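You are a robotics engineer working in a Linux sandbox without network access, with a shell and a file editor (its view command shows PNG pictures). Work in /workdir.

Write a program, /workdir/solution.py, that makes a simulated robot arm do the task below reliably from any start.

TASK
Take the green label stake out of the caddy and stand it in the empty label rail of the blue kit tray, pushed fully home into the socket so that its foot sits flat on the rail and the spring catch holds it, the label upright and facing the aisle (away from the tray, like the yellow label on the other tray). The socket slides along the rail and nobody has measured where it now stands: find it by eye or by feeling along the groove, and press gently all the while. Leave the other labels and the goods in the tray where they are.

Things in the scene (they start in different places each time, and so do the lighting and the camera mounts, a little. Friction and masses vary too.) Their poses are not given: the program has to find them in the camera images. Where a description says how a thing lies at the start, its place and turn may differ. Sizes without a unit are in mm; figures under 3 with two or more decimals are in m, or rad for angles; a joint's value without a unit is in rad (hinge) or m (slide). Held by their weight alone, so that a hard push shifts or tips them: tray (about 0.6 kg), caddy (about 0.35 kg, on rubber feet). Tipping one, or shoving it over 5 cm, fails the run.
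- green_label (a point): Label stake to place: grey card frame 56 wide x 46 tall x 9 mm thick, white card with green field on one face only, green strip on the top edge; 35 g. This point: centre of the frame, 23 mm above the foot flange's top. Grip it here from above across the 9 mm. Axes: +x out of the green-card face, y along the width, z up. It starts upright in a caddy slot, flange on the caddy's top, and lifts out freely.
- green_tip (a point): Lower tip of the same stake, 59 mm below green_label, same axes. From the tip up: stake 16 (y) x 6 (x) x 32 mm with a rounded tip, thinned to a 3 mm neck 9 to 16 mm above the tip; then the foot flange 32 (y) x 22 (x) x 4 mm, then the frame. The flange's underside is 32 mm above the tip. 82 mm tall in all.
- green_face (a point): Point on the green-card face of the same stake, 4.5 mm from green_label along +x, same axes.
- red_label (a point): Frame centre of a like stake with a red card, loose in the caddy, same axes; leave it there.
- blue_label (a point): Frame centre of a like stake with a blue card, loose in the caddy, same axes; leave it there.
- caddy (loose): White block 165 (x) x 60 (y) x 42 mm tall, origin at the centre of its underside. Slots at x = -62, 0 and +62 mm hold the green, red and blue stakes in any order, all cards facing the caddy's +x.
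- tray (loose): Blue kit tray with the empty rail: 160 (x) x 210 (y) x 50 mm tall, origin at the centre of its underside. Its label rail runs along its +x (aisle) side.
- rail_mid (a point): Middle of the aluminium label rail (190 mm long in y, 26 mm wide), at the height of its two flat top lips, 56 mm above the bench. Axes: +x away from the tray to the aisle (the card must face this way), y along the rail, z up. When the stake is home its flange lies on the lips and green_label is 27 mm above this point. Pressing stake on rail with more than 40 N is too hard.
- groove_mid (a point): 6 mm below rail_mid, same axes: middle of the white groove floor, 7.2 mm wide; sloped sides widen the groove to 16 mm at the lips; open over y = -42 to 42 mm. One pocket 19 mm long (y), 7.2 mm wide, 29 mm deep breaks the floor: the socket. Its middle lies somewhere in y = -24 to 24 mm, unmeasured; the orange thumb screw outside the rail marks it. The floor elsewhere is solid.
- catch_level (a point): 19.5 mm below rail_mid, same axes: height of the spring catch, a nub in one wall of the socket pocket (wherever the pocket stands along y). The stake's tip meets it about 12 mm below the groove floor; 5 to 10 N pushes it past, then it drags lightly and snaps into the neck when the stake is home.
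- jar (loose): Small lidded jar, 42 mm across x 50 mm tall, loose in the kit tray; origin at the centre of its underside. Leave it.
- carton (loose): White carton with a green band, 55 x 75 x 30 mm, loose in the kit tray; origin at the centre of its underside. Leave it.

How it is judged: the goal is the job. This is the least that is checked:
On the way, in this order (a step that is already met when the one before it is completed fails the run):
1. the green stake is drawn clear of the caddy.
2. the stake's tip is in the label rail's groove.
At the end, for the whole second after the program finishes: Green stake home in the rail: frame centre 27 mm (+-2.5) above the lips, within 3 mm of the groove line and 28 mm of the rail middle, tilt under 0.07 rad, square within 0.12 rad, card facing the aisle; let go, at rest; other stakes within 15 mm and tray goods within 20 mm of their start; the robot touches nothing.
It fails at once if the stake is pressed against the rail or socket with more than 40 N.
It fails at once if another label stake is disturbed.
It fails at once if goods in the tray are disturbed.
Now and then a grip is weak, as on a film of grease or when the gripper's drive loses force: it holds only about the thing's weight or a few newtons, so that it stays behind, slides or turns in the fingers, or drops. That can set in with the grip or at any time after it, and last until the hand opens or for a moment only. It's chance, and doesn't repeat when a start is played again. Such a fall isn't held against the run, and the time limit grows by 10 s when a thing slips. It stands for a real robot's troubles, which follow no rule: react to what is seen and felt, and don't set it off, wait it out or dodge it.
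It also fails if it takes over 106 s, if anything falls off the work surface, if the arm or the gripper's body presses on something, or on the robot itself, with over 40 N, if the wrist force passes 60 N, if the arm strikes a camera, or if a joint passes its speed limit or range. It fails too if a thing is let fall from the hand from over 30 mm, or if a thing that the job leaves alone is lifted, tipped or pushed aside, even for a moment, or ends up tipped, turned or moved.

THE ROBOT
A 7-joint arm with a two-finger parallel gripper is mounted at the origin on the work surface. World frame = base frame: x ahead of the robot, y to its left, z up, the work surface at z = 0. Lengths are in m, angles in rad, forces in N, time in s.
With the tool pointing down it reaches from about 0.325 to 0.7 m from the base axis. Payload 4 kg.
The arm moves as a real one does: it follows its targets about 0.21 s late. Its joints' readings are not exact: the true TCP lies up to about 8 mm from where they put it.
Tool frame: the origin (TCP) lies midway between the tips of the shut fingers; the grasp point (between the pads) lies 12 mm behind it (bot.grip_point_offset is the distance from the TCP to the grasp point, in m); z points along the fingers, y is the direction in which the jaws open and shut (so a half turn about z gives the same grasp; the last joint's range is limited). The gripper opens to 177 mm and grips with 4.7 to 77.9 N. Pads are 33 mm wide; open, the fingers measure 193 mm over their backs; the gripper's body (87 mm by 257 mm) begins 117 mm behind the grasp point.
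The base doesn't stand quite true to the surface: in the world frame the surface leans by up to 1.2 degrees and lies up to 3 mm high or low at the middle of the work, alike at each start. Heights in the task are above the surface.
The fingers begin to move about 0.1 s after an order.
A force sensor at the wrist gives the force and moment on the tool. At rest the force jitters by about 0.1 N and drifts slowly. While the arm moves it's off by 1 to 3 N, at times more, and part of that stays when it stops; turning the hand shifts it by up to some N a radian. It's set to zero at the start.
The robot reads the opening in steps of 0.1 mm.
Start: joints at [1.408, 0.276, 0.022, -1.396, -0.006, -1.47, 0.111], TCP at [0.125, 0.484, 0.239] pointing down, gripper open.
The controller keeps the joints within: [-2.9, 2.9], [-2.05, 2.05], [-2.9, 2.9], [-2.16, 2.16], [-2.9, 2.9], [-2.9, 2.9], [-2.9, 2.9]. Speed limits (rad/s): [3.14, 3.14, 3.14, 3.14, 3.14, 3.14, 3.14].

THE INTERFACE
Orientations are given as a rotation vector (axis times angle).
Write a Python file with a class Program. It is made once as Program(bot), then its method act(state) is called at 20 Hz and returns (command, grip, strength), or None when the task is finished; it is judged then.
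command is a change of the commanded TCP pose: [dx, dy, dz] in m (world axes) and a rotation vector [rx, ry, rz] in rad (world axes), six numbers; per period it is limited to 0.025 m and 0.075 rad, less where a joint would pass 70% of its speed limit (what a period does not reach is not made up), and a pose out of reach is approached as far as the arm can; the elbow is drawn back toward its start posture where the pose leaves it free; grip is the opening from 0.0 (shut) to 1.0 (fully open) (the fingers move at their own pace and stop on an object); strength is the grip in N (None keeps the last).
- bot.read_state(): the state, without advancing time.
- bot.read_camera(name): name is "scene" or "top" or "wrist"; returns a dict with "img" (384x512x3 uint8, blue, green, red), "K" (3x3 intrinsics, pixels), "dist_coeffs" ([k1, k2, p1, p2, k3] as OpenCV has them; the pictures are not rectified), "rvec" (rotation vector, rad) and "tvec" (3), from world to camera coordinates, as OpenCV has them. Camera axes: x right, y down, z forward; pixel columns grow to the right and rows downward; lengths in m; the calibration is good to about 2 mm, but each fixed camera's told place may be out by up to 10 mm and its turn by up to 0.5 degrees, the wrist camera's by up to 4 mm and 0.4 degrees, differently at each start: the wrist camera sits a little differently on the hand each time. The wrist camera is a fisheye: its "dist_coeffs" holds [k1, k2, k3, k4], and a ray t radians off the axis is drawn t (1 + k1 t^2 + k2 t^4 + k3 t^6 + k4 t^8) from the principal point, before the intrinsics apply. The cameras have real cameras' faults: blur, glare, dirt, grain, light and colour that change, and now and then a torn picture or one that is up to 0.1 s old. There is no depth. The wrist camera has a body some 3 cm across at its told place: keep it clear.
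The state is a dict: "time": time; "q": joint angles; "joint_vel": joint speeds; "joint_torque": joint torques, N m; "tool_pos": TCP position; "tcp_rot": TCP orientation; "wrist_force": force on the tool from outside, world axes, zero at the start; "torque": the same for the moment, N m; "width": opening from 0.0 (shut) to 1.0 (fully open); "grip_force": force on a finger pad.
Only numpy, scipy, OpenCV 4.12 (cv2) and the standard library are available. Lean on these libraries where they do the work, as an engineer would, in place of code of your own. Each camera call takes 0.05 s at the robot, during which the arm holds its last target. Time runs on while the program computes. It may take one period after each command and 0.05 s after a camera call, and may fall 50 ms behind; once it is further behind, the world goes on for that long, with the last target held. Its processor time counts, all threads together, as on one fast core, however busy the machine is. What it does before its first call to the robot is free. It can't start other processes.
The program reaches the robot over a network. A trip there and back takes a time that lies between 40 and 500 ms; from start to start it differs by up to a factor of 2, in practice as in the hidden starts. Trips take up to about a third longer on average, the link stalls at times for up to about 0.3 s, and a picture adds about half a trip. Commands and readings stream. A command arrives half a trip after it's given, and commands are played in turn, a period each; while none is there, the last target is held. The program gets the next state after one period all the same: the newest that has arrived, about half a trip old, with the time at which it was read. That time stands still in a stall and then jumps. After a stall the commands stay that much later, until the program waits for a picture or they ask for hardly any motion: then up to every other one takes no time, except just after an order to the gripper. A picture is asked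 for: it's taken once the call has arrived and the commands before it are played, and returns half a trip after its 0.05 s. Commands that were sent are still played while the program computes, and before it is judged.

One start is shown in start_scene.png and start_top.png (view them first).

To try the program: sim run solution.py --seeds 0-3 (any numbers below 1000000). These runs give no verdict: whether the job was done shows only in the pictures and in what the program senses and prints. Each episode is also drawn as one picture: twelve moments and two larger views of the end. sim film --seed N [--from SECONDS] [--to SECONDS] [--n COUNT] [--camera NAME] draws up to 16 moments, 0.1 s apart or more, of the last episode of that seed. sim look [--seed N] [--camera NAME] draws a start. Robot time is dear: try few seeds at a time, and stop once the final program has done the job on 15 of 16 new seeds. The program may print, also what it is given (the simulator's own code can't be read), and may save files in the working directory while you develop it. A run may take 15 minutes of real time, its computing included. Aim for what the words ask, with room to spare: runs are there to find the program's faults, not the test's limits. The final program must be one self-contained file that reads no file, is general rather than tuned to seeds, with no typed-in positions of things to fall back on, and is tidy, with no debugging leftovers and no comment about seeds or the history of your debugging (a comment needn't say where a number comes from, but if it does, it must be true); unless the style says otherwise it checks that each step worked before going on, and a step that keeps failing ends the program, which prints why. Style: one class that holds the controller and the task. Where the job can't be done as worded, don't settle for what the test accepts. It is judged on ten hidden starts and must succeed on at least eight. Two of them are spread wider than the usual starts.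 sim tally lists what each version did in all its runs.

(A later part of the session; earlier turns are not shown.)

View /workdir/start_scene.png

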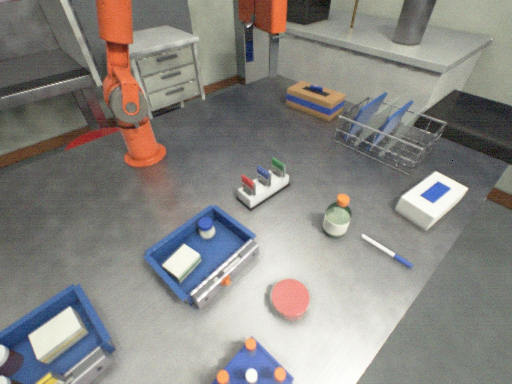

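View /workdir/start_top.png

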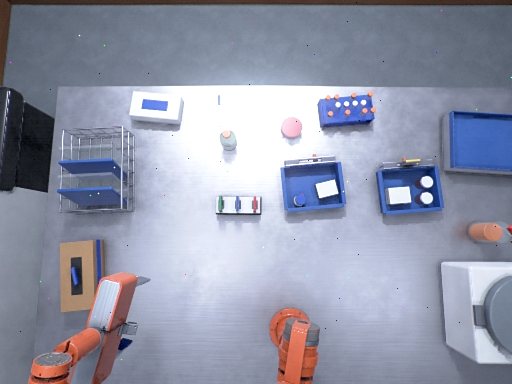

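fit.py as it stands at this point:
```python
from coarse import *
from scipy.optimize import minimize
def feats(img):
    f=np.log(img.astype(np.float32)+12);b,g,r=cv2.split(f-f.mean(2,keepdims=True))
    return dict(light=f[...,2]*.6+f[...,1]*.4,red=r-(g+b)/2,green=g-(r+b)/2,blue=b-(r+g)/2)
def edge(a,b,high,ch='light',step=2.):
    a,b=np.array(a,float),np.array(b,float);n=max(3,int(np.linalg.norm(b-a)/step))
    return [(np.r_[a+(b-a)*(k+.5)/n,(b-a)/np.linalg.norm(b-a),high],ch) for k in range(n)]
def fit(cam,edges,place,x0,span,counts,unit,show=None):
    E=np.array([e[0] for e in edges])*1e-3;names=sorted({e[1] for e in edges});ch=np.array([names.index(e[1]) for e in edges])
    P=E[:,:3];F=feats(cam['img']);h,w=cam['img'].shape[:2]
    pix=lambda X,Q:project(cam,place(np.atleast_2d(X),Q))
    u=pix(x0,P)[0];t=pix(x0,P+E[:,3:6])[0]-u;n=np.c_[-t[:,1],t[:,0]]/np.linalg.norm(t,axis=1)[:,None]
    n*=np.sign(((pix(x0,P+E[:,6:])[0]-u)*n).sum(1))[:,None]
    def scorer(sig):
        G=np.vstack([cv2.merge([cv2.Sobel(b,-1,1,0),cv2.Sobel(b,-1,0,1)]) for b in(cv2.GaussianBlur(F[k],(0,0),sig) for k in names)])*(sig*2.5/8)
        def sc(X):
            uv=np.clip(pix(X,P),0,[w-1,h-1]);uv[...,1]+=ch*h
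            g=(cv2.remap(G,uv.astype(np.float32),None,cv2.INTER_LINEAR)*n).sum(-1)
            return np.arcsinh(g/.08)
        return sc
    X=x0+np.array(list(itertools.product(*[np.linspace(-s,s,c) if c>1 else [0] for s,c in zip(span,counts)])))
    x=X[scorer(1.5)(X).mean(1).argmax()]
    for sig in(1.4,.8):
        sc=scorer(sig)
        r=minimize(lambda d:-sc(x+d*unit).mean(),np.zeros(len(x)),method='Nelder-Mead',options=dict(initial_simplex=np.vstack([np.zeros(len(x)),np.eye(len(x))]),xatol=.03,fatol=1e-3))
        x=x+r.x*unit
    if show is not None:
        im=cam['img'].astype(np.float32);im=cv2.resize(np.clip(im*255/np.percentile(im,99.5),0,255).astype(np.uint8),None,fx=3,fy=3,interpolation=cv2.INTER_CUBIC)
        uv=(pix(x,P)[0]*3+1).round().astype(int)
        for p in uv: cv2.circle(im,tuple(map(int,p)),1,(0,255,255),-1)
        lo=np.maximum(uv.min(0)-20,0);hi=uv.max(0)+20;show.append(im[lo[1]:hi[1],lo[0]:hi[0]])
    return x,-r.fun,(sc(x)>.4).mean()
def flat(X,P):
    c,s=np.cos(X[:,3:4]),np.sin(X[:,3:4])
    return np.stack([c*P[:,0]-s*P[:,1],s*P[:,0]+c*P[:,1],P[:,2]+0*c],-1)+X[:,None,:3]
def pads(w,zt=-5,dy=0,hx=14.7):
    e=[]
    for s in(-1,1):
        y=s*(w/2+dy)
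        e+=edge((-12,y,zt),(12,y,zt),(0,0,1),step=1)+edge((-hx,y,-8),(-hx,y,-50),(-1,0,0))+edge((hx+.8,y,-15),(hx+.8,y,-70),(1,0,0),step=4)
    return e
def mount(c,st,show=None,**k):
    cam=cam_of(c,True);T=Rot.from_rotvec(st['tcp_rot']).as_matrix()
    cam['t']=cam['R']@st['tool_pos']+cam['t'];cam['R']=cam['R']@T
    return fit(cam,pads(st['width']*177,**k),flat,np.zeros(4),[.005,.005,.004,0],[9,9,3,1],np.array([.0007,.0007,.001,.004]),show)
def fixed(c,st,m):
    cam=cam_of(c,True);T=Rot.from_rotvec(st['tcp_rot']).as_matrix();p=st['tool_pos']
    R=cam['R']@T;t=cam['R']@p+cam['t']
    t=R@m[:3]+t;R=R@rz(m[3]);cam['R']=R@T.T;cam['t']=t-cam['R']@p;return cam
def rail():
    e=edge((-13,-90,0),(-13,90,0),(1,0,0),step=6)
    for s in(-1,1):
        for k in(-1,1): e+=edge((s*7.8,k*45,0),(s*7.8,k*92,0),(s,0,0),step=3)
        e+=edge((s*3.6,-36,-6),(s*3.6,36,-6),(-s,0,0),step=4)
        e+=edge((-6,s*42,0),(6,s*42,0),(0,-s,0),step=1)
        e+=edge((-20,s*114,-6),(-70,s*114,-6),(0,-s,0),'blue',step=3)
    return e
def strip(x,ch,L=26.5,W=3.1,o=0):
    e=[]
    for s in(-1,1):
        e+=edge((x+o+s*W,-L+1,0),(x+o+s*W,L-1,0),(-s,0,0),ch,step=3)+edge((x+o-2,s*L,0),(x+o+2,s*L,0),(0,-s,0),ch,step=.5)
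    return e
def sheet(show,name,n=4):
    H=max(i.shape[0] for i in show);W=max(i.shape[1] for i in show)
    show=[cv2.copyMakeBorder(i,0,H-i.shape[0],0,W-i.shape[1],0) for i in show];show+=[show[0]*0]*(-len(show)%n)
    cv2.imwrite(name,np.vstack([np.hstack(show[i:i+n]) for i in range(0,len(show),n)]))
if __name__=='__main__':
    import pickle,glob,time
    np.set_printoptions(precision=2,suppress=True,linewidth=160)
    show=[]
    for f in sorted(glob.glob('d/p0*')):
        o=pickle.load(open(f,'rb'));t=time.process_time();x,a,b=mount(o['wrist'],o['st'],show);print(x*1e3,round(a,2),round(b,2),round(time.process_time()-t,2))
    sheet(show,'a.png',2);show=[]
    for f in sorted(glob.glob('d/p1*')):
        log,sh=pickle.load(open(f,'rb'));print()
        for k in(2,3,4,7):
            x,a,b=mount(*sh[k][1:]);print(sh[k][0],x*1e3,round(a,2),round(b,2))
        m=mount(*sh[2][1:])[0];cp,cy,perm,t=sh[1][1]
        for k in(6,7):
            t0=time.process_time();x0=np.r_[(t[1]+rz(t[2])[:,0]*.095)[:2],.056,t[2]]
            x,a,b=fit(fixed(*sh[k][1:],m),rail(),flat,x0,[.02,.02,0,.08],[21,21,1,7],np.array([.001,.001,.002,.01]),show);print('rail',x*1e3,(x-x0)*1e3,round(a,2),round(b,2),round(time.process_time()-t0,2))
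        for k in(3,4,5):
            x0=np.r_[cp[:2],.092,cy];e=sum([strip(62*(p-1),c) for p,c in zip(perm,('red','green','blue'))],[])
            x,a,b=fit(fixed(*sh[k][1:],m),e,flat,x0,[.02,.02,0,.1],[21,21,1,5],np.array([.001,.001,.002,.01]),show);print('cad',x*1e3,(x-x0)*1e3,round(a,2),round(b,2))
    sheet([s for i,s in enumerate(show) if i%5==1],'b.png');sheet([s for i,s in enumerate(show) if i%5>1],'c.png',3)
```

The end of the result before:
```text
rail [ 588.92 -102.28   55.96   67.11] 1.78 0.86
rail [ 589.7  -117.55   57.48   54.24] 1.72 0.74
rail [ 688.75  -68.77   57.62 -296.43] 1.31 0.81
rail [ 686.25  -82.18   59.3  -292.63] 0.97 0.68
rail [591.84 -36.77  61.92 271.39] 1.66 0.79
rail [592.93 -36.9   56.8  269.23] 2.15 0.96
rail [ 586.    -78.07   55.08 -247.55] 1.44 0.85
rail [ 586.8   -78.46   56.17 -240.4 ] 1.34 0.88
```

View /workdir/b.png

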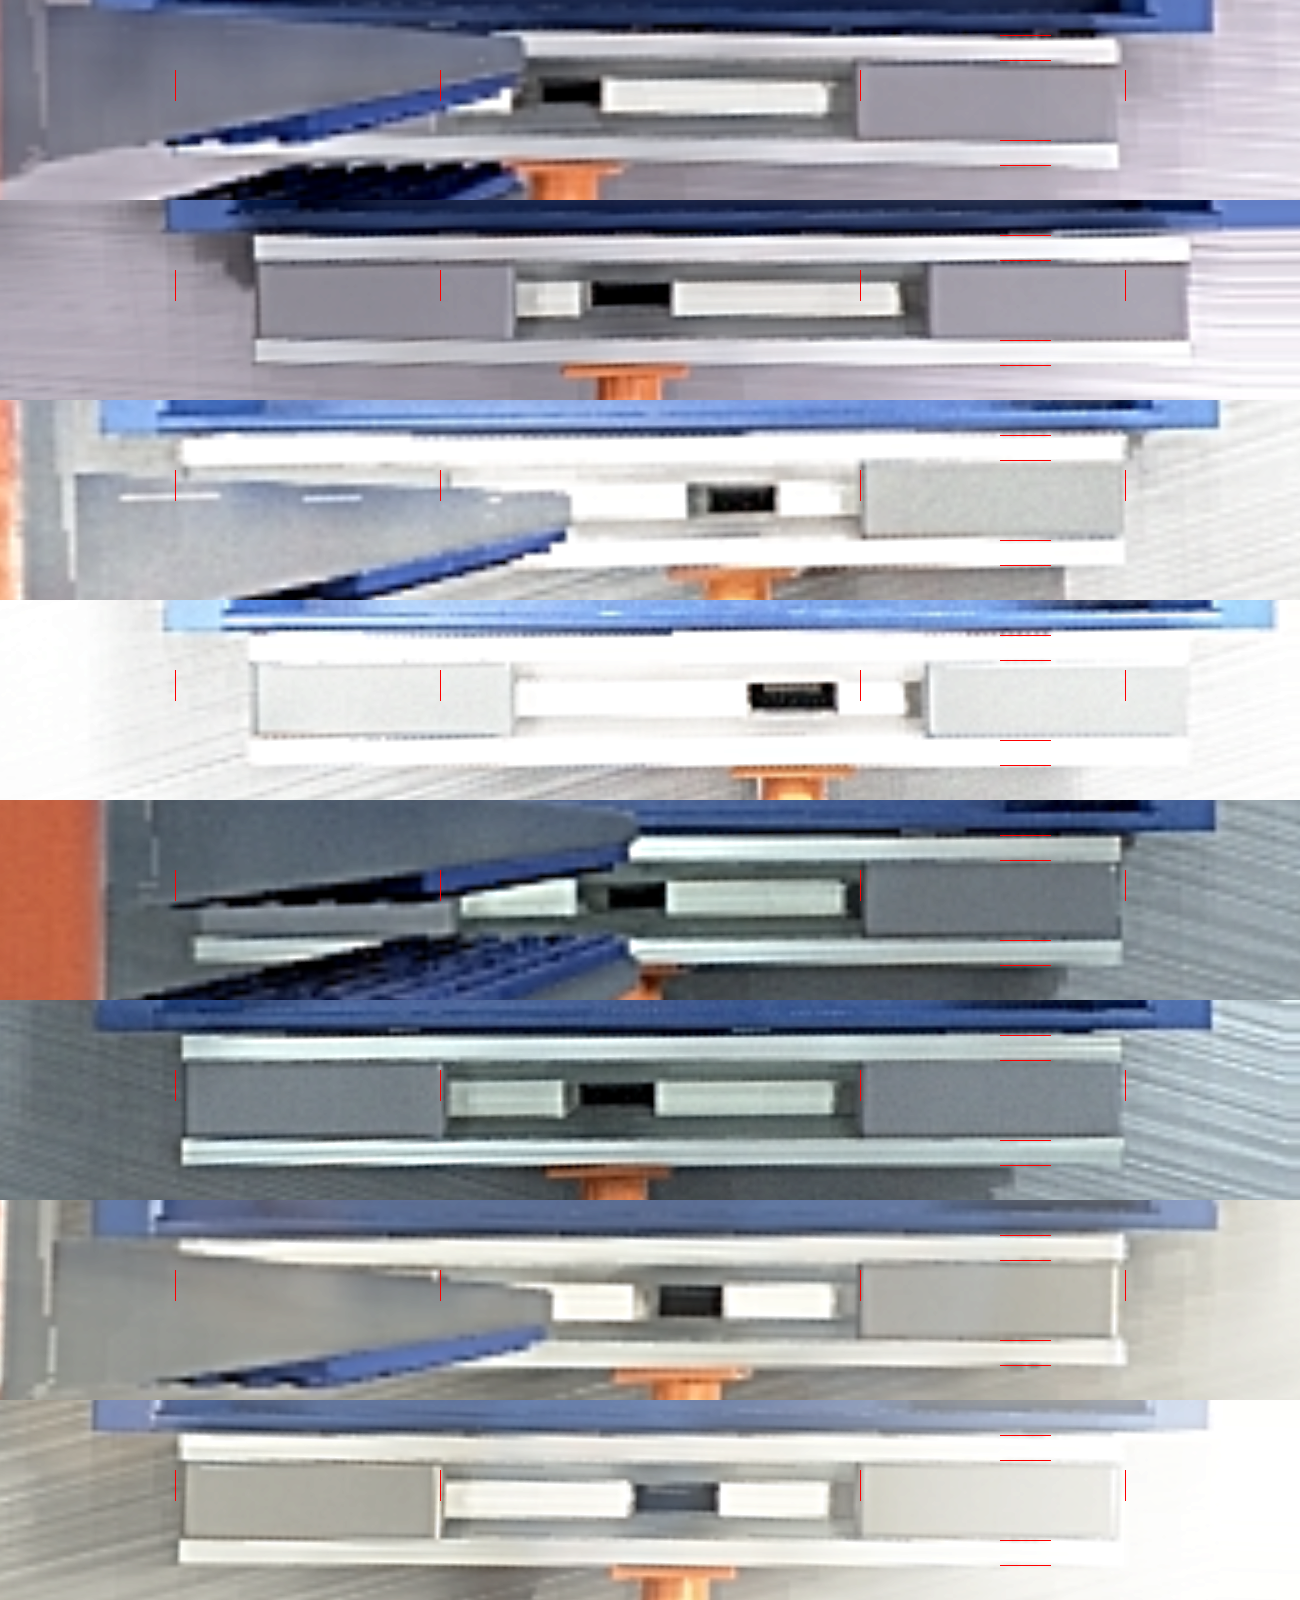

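```bash
cd /workdir; cat > solution.py <<'E'
"""Move the green label stake from the caddy into the socket of the kit tray's label rail."""
import itertools
from types import SimpleNamespace

import cv2
import numpy as np
from scipy.optimize import minimize
from scipy.spatial.transform import Rotation

MM = 1e-3
PERIOD = 0.05
COLOURS = ("red", "green", "blue")

FULL_OPENING = 177 * MM
SLOT_PITCH = 62 * MM
STRIP_HEIGHT = 92 * MM        # top edge of a stake in the caddy, above the bench
STRIP_OFFSET = 1.2 * MM       # the coloured strip lies nearer the card than the back
HALF_FRAME = 23 * MM
STAKE_DROP = 59 * MM          # frame centre to tip
RAIL_HEIGHT = 56 * MM
RAIL_OFFSET = 95 * MM         # tray centre to groove line
HOME_HEIGHT = 27 * MM         # frame centre above the lips when the stake is home

TRAVEL_HEIGHT = 0.17
WORK_OPENING = 40 * MM
GRIP_FORCE = 45.0


class Program:
    """A pose is [x, y, z, heading]; the tool points down with its x axis along the heading."""

    def __init__(self, bot):
        self.bot = bot
        self.state = None
        self.opening = FULL_OPENING
        self.steps = self.task()

    def act(self, state):
        self.state = state
        try:
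            command = next(self.steps)
        except StopIteration:
            return None
        except RuntimeError as reason:
            print(f"Giving up: {reason}")
            return None
        return command, self.opening / FULL_OPENING, GRIP_FORCE

    # ------------------------------------------------------------------ task

    def task(self):
        self.goal = self.pose()
        self.calibrate_wrist_camera()
        caddy, slots, rail = self.survey_bench()
        caddy, slots = yield from self.inspect_caddy(caddy, slots)
        socket = yield from self.inspect_rail(rail)
        stake = self.shifted(caddy, SLOT_PITCH * slots[1])
        yield from self.pick(stake)
        yield from self.insert(socket)

    def calibrate_wrist_camera(self):
        """Find how the wrist camera really sits on the hand from where it sees the open pads."""
        told = self.picture("wrist")
        self.mount = told.to_camera @ self.tool_frame(self.state)
        self.told_mount = self.mount
        edges = self.pad_edges(self.state["width"] * FULL_OPENING)

        def measure(view):
            view.to_camera = self.told_mount
            return self.fit(view, edges, np.zeros(4), span=(5 * MM, 5 * MM, 4 * MM, 0), least=0.85)

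        error = self.agreed("the finger pads", measure, 1 * MM)
        self.mount = self.told_mount @ self.frame(error)
        self.camera_offset = np.linalg.inv(self.mount)[:3, 3]

    def survey_bench(self):
        for _ in range(4):
            view = self.picture("top")
            caddy, slots = self.find_caddy(view)
            rail = self.find_empty_rail(view)
            if caddy is not None and rail is not None:
                return caddy, slots, rail
        raise RuntimeError("the top camera does not show the caddy and a tray with an empty rail")

    def inspect_caddy(self, caddy, slots):
        """Look at the stakes from both ends; return the caddy with +x out of the cards."""
        self.opening = WORK_OPENING
        heading = min((self.unwound(caddy[3] + turn, caddy) for turn in (np.pi / 2, -np.pi / 2)),
                      key=lambda h: abs(h - np.arctan2(caddy[1], caddy[0])))
        edges = sum((self.strip_edges(1e3 * SLOT_PITCH * k, c) for k, c in zip(slots, COLOURS)), [])
        found = []
        for end in sorted((1, -1), key=lambda e: np.linalg.norm(self.shifted(caddy, e * 0.1)[:2] - self.goal[:2])):
            yield from self.move(self.viewpoint(self.shifted(caddy, end * 0.1), heading, TRAVEL_HEIGHT, 0.04))
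            seen = self.agreed("the stakes in the caddy",
                               lambda v: self.fit(v, edges, caddy, (0.024, 0.024, 0, 0.12), 0.7), 3 * MM)
            found.append((self.card_colour(self.view, seen, slots, end), end, seen))
        (back_colour, _, caddy), (card_colour, end, _) = sorted(found, key=lambda f: f[0])
        self.note("faces", back_colour, card_colour, end, found[0][2], found[1][2])
        if card_colour - back_colour < 0.04:
            raise RuntimeError("cannot tell which way the cards face")
        if end < 0:
            caddy[3] += np.pi
        self.side = np.sign(np.sin(heading - caddy[3]))
        return caddy, [end * k for k in slots]

    def inspect_rail(self, rail):
        """Return the socket's pose at the height of the lips."""
        self.opening = 70 * MM
        heading = self.heading_for(rail)
        look = self.shifted(rail, 0, -self.side * 0.05)
        yield from self.move(np.r_[look[:2], 0.15, heading])
        edges = self.rail_edges()
        rail = self.agreed("the label rail", lambda v: self.fit(v, edges, rail, (0.022, 0.022, 0, 0.08), 0.6), 3 * MM)
        along = self.find_pocket(self.view, rail)
        socket = self.shifted(rail, 0, along)
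        self.opening = WORK_OPENING
        look = self.shifted(socket, 0, -self.side * self.camera_offset[0])
        yield from self.move(np.r_[look[:2], rail[2] + 0.055, self.heading_for(rail)])
        edges = self.socket_edges(1e3 * along)
        fine = self.agreed("the socket", lambda v: self.fit(v, edges, socket, (4 * MM, 4 * MM, 0, 0), 0.55, free=(0, 1)),
                           1 * MM)
        self.note("rail", rail, along, fine - socket)
        return fine

    def pick(self, stake):
        self.opening = WORK_OPENING
        heading = self.heading_for(stake)
        yield from self.travel(self.viewpoint(stake, heading, stake[2] + 0.025, 0.045))
        edges = self.strip_edges(0, "green")
        strip = self.agreed("the green stake", lambda v: self.fit(v, edges, stake, (6 * MM, 6 * MM, 0, 0), 0.7, free=(0, 1)),
                            1 * MM)
        self.note("strip", strip - stake)
        centre = self.shifted(strip, -STRIP_OFFSET)
        grasp = np.r_[centre[:2], centre[2] - HALF_FRAME - self.bot.grip_point_offset, heading]
        yield from self.glide(np.r_[grasp[:2], self.goal[2], heading])
        yield from self.move(grasp, 0.08)
        self.picture("wrist")
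        self.opening = 0
        yield from self.pause(1.2)
        self.grasp_error = self.pose() - grasp
        self.note("grasp", self.grasp_error, self.state["width"] * 177, self.state["grip_force"], self.state["wrist_force"])
        self.picture("wrist")
        yield from self.move(self.goal + [0, 0, 0.05, 0], 0.06)
        self.picture("wrist")

    def insert(self, socket):
        home = socket[2] + HOME_HEIGHT - self.bot.grip_point_offset
        yield from self.travel(np.r_[socket[:2], home + 0.038, self.heading_for(socket)])
        self.picture("wrist")
        yield from self.pause(0.3)
        tare = np.array(self.state["wrist_force"])
        self.note("press", self.state["time"], home, self.pose() - socket)
        while self.goal[2] > home - 0.012:
            if (self.state["wrist_force"] - tare)[2] > 13:
                break
            yield self.step_to(self.goal - [0, 0, 4 * MM * PERIOD, 0])
        yield from self.pause(1)
        self.note("pressed", self.pose()[2] - home, self.goal[2] - home, self.state["wrist_force"] - tare)
        self.picture("wrist")
        self.opening = WORK_OPENING
        yield from self.pause(1)
        yield from self.move(self.goal + [0, 0, 0.06, 0], 0.08)
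        self.picture("wrist")
        self.picture("scene")

    def note(self, *items):
        print(f"{self.state['time']:.1f}", *(np.round(i, 4) if not isinstance(i, str) else i for i in items))

    # -------------------------------------------------------------- geometry

    @staticmethod
    def frame(pose):
        matrix = np.eye(4)
        matrix[:3, :3] = Rotation.from_euler("z", pose[3]).as_matrix()
        matrix[:3, 3] = pose[:3]
        return matrix

    @staticmethod
    def tool_frame(state):
        matrix = np.eye(4)
        matrix[:3, :3] = Rotation.from_rotvec(state["tcp_rot"]).as_matrix()
        matrix[:3, 3] = state["tool_pos"]
        return matrix

    @staticmethod
    def placed(poses, points):
        """World positions of model points for each of several poses."""
        poses = np.atleast_2d(poses)
        c, s = np.cos(poses[:, 3:4]), np.sin(poses[:, 3:4])
        x, y, z = points.T
        return np.stack([c * x - s * y, s * x + c * y, z + 0 * c], -1) + poses[:, None, :3]

    def shifted(self, pose, x=0.0, y=0.0, z=0.0):
        return np.r_[self.placed(pose, np.array([[x, y, z]]))[0, 0], pose[3]]

    @staticmethod
    def unwound(heading, place):
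        """The same heading within half a turn of the arm's bearing, as the last joint needs it."""
        bearing = np.arctan2(place[1], place[0])
        return bearing + (heading - bearing + np.pi) % (2 * np.pi) - np.pi

    def heading_for(self, thing):
        """Heading that turns the held card toward the thing's +x."""
        return self.unwound(thing[3] + self.side * np.pi / 2, thing)

    def viewpoint(self, target, heading, height, behind):
        """Tool pose with the wrist camera in line with a target that lies ahead of the fingers."""
        return self.shifted(np.r_[target[:2], height, heading], -behind, self.camera_offset[1])

    # ---------------------------------------------------------------- motion

    def pose(self):
        tool = self.tool_frame(self.state)
        return np.r_[tool[:3, 3], self.unwound(np.arctan2(tool[1, 0], tool[0, 0]), tool[:3, 3])]

    def step_to(self, pose):
        change = pose - self.goal
        self.goal = np.array(pose)
        return np.r_[change[:3], 0, 0, change[3]]

    def pause(self, seconds):
        for _ in range(round(seconds / PERIOD)):
            yield np.zeros(6)

    def glide(self, target, speed=0.3):
        start, change = self.goal, target - self.goal
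        distance, turn = np.linalg.norm(change[:3]), abs(change[3])
        duration = max(1.5 * distance / speed, np.sqrt(5 * distance), 1.5 * turn / 1.3, 0.15)
        for u in np.linspace(0, 1, int(np.ceil(duration / PERIOD)) + 1)[1:]:
            yield self.step_to(start + u * u * (3 - 2 * u) * change)

    def settle(self):
        """Wait until the arm is seen to stand still."""
        sent, still = self.state["time"], 0
        for _ in range(60):
            yield np.zeros(6)
            calm = np.abs(self.state["joint_vel"]).max() < 0.012 and self.state["time"] > sent + 0.5
            still = still + 1 if calm else 0
            if still >= 2:
                return

    def move(self, target, speed=0.3):
        yield from self.glide(target, speed)
        for _ in range(3):
            yield from self.settle()
            error = target - self.pose()
            if np.linalg.norm(error[:3]) < 3 * MM and abs(error[3]) < 0.01:
                return
            self.note("correct", error)
            self.goal = self.pose()
            yield from self.glide(target, 0.1)
        raise RuntimeError(f"the arm does not reach {np.round(target, 3)}")

    def travel(self, target):
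        yield from self.glide(np.r_[self.goal[:2], TRAVEL_HEIGHT, self.goal[3]], 0.2)
        yield from self.glide(np.r_[target[:2], TRAVEL_HEIGHT, target[3]])
        yield from self.move(target, 0.2)

    # ---------------------------------------------------------------- vision

    def picture(self, name):
        shot = self.bot.read_camera(name)
        to_camera = np.eye(4)
        to_camera[:3, :3] = Rotation.from_rotvec(np.ravel(shot["rvec"])).as_matrix()
        to_camera[:3, 3] = np.ravel(shot["tvec"])
        view = SimpleNamespace(to_camera=to_camera, K=np.array(shot["K"], float), fisheye=name == "wrist",
                               distortion=np.ravel(shot["dist_coeffs"]).astype(float), maps=self.colour_maps(shot["img"]))
        if view.fisheye and hasattr(self, "mount"):
            view.to_camera = self.mount @ np.linalg.inv(self.told_mount) @ to_camera
        return view

    @staticmethod
    def colour_maps(image):
        """Log brightness and white-balanced colourfulness, which change little with the light."""
        logs = np.log(image.astype(np.float32) + 12)
        tint = logs - logs.mean(2, keepdims=True)
        b, g, r = cv2.split(tint - np.median(tint[:280:4, ::4].reshape(-1, 3), 0))
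        return {"light": 0.6 * logs[..., 2] + 0.4 * logs[..., 1],
                "red": r - np.maximum(g, b), "green": g - np.maximum(r, b), "blue": b - np.maximum(r, g),
                "yellow": np.minimum(r, g) - b, "tray": 2 * np.clip(b - r, 0, 0.3)}

    @staticmethod
    def project(view, points):
        local = (points.reshape(-1, 3) @ view.to_camera[:3, :3].T + view.to_camera[:3, 3])[None]
        zero = np.zeros(3)
        if view.fisheye:
            pixels = cv2.fisheye.distortPoints(local[..., :2] / local[..., 2:], view.K, view.distortion[:4])
        else:
            pixels = cv2.projectPoints(local, zero, zero, view.K, view.distortion)[0]
        return pixels.reshape(*points.shape[:-1], 2).astype(np.float32)

    def sample(self, view, image, pose, xs, ys, zs):
        """An image's values on a planar grid of model points, indexed by the grid's two long axes."""
        grid = np.stack(np.meshgrid(xs, ys, zs, indexing="ij"), -1).squeeze()
        points = self.placed(pose, grid.reshape(-1, 3)).reshape(grid.shape)
        return cv2.remap(image, self.project(view, points), None, cv2.INTER_LINEAR)

    def agreed(self, what, measure, tolerance):
        """Measure a pose in wrist pictures until two of them agree."""
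        poses = []
        for _ in range(5):
            self.view = self.picture("wrist")
            pose = measure(self.view)
            if pose is None:
                continue
            for other in poses:
                if np.linalg.norm((pose - other)[:3] * [1, 1, 0.4]) < tolerance:
                    return (pose + other) / 2
            poses.append(pose)
        raise RuntimeError(f"the wrist camera does not show {what} clearly")

    def plan_views(self, view, image, height, yaws):
        """The bench seen from straight above at 4 mm a pixel, turned to each yaw in turn."""
        axis = np.arange(-0.56, 0.561, 4 * MM)
        origin = np.array([0.45, 0, height, 0])
        plan = self.sample(view, cv2.GaussianBlur(image, (0, 0), 0.7), origin, axis, axis, 0)
        plan[np.hypot(*np.meshgrid(axis + origin[0], axis, indexing="ij")) > 0.85] = 0
        middle = (len(axis) - 1) / 2
        for yaw in yaws:
            turned = cv2.warpAffine(plan, cv2.getRotationMatrix2D((middle, middle), -np.degrees(yaw), 1), plan.shape[:2])
            yield turned, lambda column, row: self.shifted(np.r_[origin[:3], yaw], axis[row], axis[column])

    def find_caddy(self, view):
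        """Find a red, a green and a blue bar in a row; return their middle and each one's slot."""
        colours = np.clip(cv2.merge([view.maps[c] for c in COLOURS]), 0, 0.25)
        best, found = 0.06, (None, None)
        for plan, pose_at in self.plan_views(view, colours, STRIP_HEIGHT, np.radians(np.arange(0, 180, 5))):
            bars = cv2.blur(plan, (11, 3))
            bars = np.maximum(bars - np.maximum(np.roll(bars, 5, 0), np.roll(bars, -5, 0)), 0)
            bars = cv2.dilate(bars, np.ones((3, 1)))
            at_slot = {k: cv2.split(np.roll(bars, -15 * k, 0)) for k in (-1, 0, 1)}
            for slots in itertools.permutations(at_slot):
                _, peak, _, pixel = cv2.minMaxLoc(at_slot[slots[0]][0] * at_slot[slots[1]][1] * at_slot[slots[2]][2])
                if np.cbrt(peak) > best:
                    best, found = np.cbrt(peak), (pose_at(*pixel), slots)
        return found

    def find_empty_rail(self, view):
        """Find the blue rectangle that has a thumb screw, and no yellow label, along one side."""
        def ring(plan, rows, columns):
            outer, inner = (cv2.boxFilter(plan, -1, (columns - k, rows - k), normalize=False) for k in (0, 6))
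            return (outer - inner) / (6 * (rows + columns - 6))

        peaks = []
        blue = np.clip(view.maps["blue"] / 0.25, 0, 1)
        for plan, pose_at in self.plan_views(view, blue, 0.05, np.radians(np.arange(0, 180, 4))):
            score = ring(plan, 41, 55) - ring(plan, 49, 65)
            for _ in range(3):
                _, peak, _, pixel = cv2.minMaxLoc(score)
                peaks.append((peak, pose_at(*pixel)))
                cv2.circle(score, pixel, 25, -1, -1)
        trays, rails = [], []
        for peak, tray in sorted(peaks, key=lambda p: -p[0]):
            if peak < 0.45 or any(np.linalg.norm(tray[:2] - other[:2]) < 0.1 for other in trays):
                continue
            trays.append(tray)
            for turn in (0, np.pi):
                rail = self.shifted(np.r_[tray[:2], RAIL_HEIGHT, tray[3] + turn], RAIL_OFFSET)
                red, yellow = (cv2.blur(self.sample(view, view.maps[c], rail, np.arange(-15, 40, 2) * MM,
                                                    np.arange(-50, 50, 2) * MM, 0), (5, 5)) for c in ("red", "yellow"))
                if red.max() > 0.1:
                    rails.append((np.maximum(yellow - np.maximum(red, 0) - 0.1, 0).sum(), rail))
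        self.note("rails", [r[0] for r in rails])
        return min(rails, key=lambda r: r[0])[1] if rails else None

    def card_colour(self, view, caddy, slots, end):
        """How much of their own colour the stakes show on the faces toward one end of the caddy."""
        return np.mean([self.sample(view, view.maps[colour], caddy, SLOT_PITCH * slot + end * 4.5 * MM,
                                    np.arange(-20, 21, 2) * MM, np.arange(-22, -7) * MM).mean()
                        for slot, colour in zip(slots, COLOURS) if slot != end])

    def find_pocket(self, view, rail):
        """Place of the socket along the rail: the dark gap in the floor, beside the thumb screw."""
        ys = np.arange(-42, 42.1, 0.5) * MM
        floor = self.sample(view, view.maps["light"], rail, np.arange(-2, 2.1) * MM, ys, -6 * MM).mean(0)
        screw = self.sample(view, view.maps["red"], rail, np.arange(14, 27) * MM, ys, -10 * MM).mean(0)
        dark, marked = (ys[np.convolve(p, np.ones(35), "same").argmax()] for p in (floor.max() - floor, screw))
        self.note("pocket", dark, marked)
        if abs(dark - marked) > 6 * MM:
            raise RuntimeError("the dark gap in the groove is not beside the thumb screw")
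        return dark

    @staticmethod
    def edge(start, end, bright, channel="light", step=2.0, either_way=False):
        """Points along a model edge, in mm, with the side on which the channel is higher."""
        start, end = np.array(start, float), np.array(end, float)
        length = np.linalg.norm(end - start)
        count = max(3, int(length / step))
        return [(np.r_[start + (end - start) * (k + 0.5) / count, (end - start) / length, bright], channel, either_way)
                for k in range(count)]

    def pad_edges(self, opening):
        edges = []
        for y in (-500 * opening, 500 * opening):
            edges += self.edge((-12, y, -5), (12, y, -5), (0, 0, 1), step=1)
            edges += self.edge((-14.7, y, -8), (-14.7, y, -50), (-1, 0, 0))
            edges += self.edge((15.5, y, -15), (15.5, y, -70), (1, 0, 0), step=4)
        return edges

    def strip_edges(self, x, colour):
        edges = []
        for s in (-1, 1):
            edges += self.edge((x + s * 3.1, -25, 0), (x + s * 3.1, 25, 0), (-s, 0, 0), colour, step=3)
            edges += self.edge((x - 2, s * 26.5, 0), (x + 2, s * 26.5, 0), (0, -s, 0), colour, step=0.5)
        return edges

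    def rail_edges(self):
        """The tray's flank and ends, the rail's ends, its two grey end caps and the white floor."""
        edges = self.edge((-13, -90, 0), (-13, 90, 0), (1, 0, 0), step=8)
        for s in (-1, 1):
            for end in (-1, 1):
                edges += self.edge((s * 7.8, end * 45, 0), (s * 7.8, end * 92, 0), (s, 0, 0), step=3)
            edges += self.edge((s * 3.6, -36, -6), (s * 3.6, 36, -6), (-s, 0, 0), step=4)
            edges += self.edge((-12, s * 95, 0), (12, s * 95, 0), (0, s, 0), step=1, either_way=True)
            edges += self.edge((-20, s * 115.3, -6), (-100, s * 115.3, -6), (0, -s, 0), "tray", step=3)
        return edges

    def socket_edges(self, along):
        """The pocket's ends, the floor and the end caps, measured from the socket's middle."""
        edges = []
        for s in (-1, 1):
            edges += self.edge((-3, s * 9.2, -6), (3, s * 9.2, -6), (0, s, 0), step=0.3)
            for end in (-1, 1):
                edges += self.edge((s * 3.6, end * 11, -6), (s * 3.6, end * 37 - along, -6), (-s, 0, 0))
                edges += self.edge((s * 7.8, end * 44 - along, 0), (s * 7.8, end * 65 - along, 0), (s, 0, 0))
        return edges

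    def fit(self, view, edges, guess, span, least, free=(0, 1, 2, 3)):
        """Pose that lays model edges on the picture's; None if under the share `least` find one."""
        model, channels, either_way = (np.array(column) for column in zip(*edges))
        points, tangents, bright = np.split(model * MM, 3, 1)
        names, layer = np.unique(channels, return_inverse=True)
        height, width = view.maps["light"].shape
        here, ahead, beside = (self.project(view, self.placed(guess, points + d))[0] for d in (0, tangents, bright))
        normals = (ahead - here)[:, ::-1] * [-1, 1]
        normals *= (np.sign((normals * (beside - here)).sum(1)) / np.linalg.norm(normals, axis=1))[:, None]

        def contrast_at(blur):
            smooth = [cv2.GaussianBlur(view.maps[name], (0, 0), blur) for name in names]
            slopes = np.vstack([cv2.merge([cv2.Sobel(m, -1, 1, 0), cv2.Sobel(m, -1, 0, 1)]) for m in smooth])

            def contrast(poses):
                pixels = np.clip(self.project(view, self.placed(poses, points)), 0, np.float32([width - 1, height - 1]))
                pixels[..., 1] += layer * height
                slope = (cv2.remap(slopes, pixels, None, cv2.INTER_LINEAR) * normals).sum(-1)
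                return np.arcsinh(4 * blur * np.where(either_way, np.abs(slope), slope))
            return contrast

        unit = np.array([1 * MM, 1 * MM, 2 * MM, 0.012])
        grid = [np.linspace(-s, s, 2 * int(np.ceil(s / (2 * u))) + 1) for s, u in zip(span, unit)]
        poses = guess + np.array(list(itertools.product(*grid)))
        pose = poses[contrast_at(1.6)(poses).mean(1).argmax()]
        axes = np.diag(unit)[list(free)]
        simplex = np.vstack([np.zeros(len(free)), np.eye(len(free))])
        for blur in (1.4, 0.8):
            contrast = contrast_at(blur)
            result = minimize(lambda x: -contrast(pose + x @ axes).mean(), simplex[0], method="Nelder-Mead",
                              options={"initial_simplex": simplex, "xatol": 0.03, "fatol": 1e-3})
            pose = pose + result.x @ axes
        share = (contrast(pose) > 0.3).mean()
        self.note("  fit", pose, -result.fun, share)
        return pose if share >= least else None
E
cat > dev.py <<'E'
exec(open('/workdir/solution.py').read())
import pickle,time,traceback
np.set_printoptions(suppress=True,linewidth=200)
Base=Program
class Bot:
    def __init__(s,b,o): s.b=b;s.o=o;s.grip_point_offset=b.grip_point_offset
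    def read_state(s): return s.b.read_state()
    def read_camera(s,n):
        c=s.b.read_camera(n);s.o.shots.append((n,c,s.b.read_state(),getattr(s.o,'mount',None)));return c
class Program(Base):
    def __init__(s,bot):
        s.shots=[];s.log=[];super().__init__(Bot(bot,s));s.tag=f'{int(time.time()*1000)%10**8}'
    def act(s,st):
        try: r=super().act(st)
        except Exception: traceback.print_exc();print(traceback.format_exc());r=None
        s.log.append((st,np.array(s.goal)))
        if r is None:
            print('LOG',s.tag);pickle.dump((s.log,s.shots),open(f'/workdir/d/r_{s.tag}.pk','wb'))
        return r
E
sim run dev.py --seeds 0-1
```

```text
seed 0: ran (53.6 s, 0.94 s of it while the program computed)
  peaks (forces smoothed over 0.04 s; joint_speed as a share of its limit): {'wrist_N': 19.2, 'joint_speed': 0.4}
  printed:
    0.0   fit [-0.0015  0.0012 -0.0003 -0.004 ] 3.2623 1.0
    0.0   fit [-0.0015  0.0011 -0.0003 -0.0043] 3.262 1.0
    0.0 rails [ 0.     29.1077]
    6.5   fit [0.4238 0.2206 0.0882 1.7283] 2.1103 1.0
    6.5   fit [0.4237 0.2205 0.0882 1.7278] 2.1094 1.0
    11.7   fit [0.4258 0.2213 0.0919 1.729 ] 1.2516 0.9097
    11.7   fit [0.426  0.2212 0.0924 1.7292] 1.2552 0.8819
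    11.7 faces -0.0129 0.1748 -1 [0.4238 0.2205 0.0882 1.7281] [0.4259 0.2212 0.0921 1.7291]
    15.5   fit [ 0.6897 -0.0691  0.0539  5.9925] 0.9631 0.8303
    15.5   fit [ 0.6896 -0.0689  0.055   5.9926] 1.0675 0.8578
    15.5 pocket 0.0155 0.0155
    17.9   fit [ 0.6945 -0.0548  0.0545  5.9925] 1.5692 1.0
    17.9   fit [ 0.6945 -0.0548  0.0545  5.9925] 1.5813 1.0
    17.9 rail [ 0.6897 -0.069   0.0545  5.9925] 0.0155 [ 0.0004 -0.0007  0.      0.    ]
    23.2   fit [0.4252 0.2207 0.0882 4.8697] 1.7851 1.0
    23.2   fit [0.425  0.2208 0.0882 4.8697] 1.8525 1.0
    23.2 strip [0.0013 0.0002 0.     0.    ]
    28.0 grasp [ 0.0007 -0.0016 -0.0001 -0.0013] 8.872 44.7872 [ 3.2336 -3.5378 -0.4845]
    35.8 press 35.7917 0.07 [ 0.     -0.001   0.0532 -4.7118]
    48.1 pressed -0.0023 -0.0072 [-3.1604  1.6587 19.2855]
    LOG 27204913
seed 1: ran (61.15 s, 0.96 s of it while the program computed)
  peaks (forces smoothed over 0.04 s; joint_speed as a share of its limit): {'wrist_N': 20.04, 'joint_speed': 0.56}
  printed:
    0.0   fit [-0.0005 -0.0022  0.0001 -0.0025] 2.9344 1.0
    0.0   fit [-0.0004 -0.0023  0.0001 -0.0027] 2.9346 1.0
    0.0 rails [ 0.     30.5608]
    6.7   fit [0.5273 0.331  0.0924 1.0778] 1.9569 1.0
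    6.7   fit [0.5272 0.3309 0.0925 1.0788] 1.9638 1.0
    11.8   fit [0.5252 0.3303 0.091  1.0732] 2.1502 1.0
    11.8   fit [0.5252 0.3303 0.091  1.073 ] 2.1483 1.0
    11.8 faces -0.0371 0.3008 -1 [0.5272 0.331  0.0925 1.0783] [0.5252 0.3303 0.091  1.0731]
    18.5   fit [ 0.5928 -0.0367  0.0523  0.2713] 2.0057 0.9037
    18.5   fit [ 0.5928 -0.0367  0.0523  0.2713] 2.0061 0.9083
    18.5 pocket -0.009 -0.0095
    21.2   fit [ 0.5956 -0.0451  0.0523  0.2713] 2.8634 1.0
    21.2   fit [ 0.5956 -0.0452  0.0523  0.2713] 2.8694 1.0
    21.2 rail [ 0.5928 -0.0367  0.0523  0.2713] -0.009 [0.0004 0.0003 0.     0.    ]
    28.8   fit [0.5549 0.3856 0.091  4.2147] 1.7436 1.0
    28.8   fit [0.5549 0.3856 0.091  4.2147] 1.7349 1.0
    28.8 strip [0.0001 0.0008 0.     0.    ]
    33.6 grasp [ 0.0004 -0.0009 -0.0004  0.001 ] 8.872 44.8402 [-5.768   1.6745  3.6361]
    43.8 press 43.8167 0.0678 [ 0.0008 -0.001   0.0537  1.5713]
    55.9 pressed -0.0019 -0.0062 [-4.0943  2.0538 19.4206]
    LOG 27204913
seed 0 drawn, picture: /workdir/pics/film_18_0.png
seed 1 drawn, picture: /workdir/pics/film_18_1.png
2 run
```

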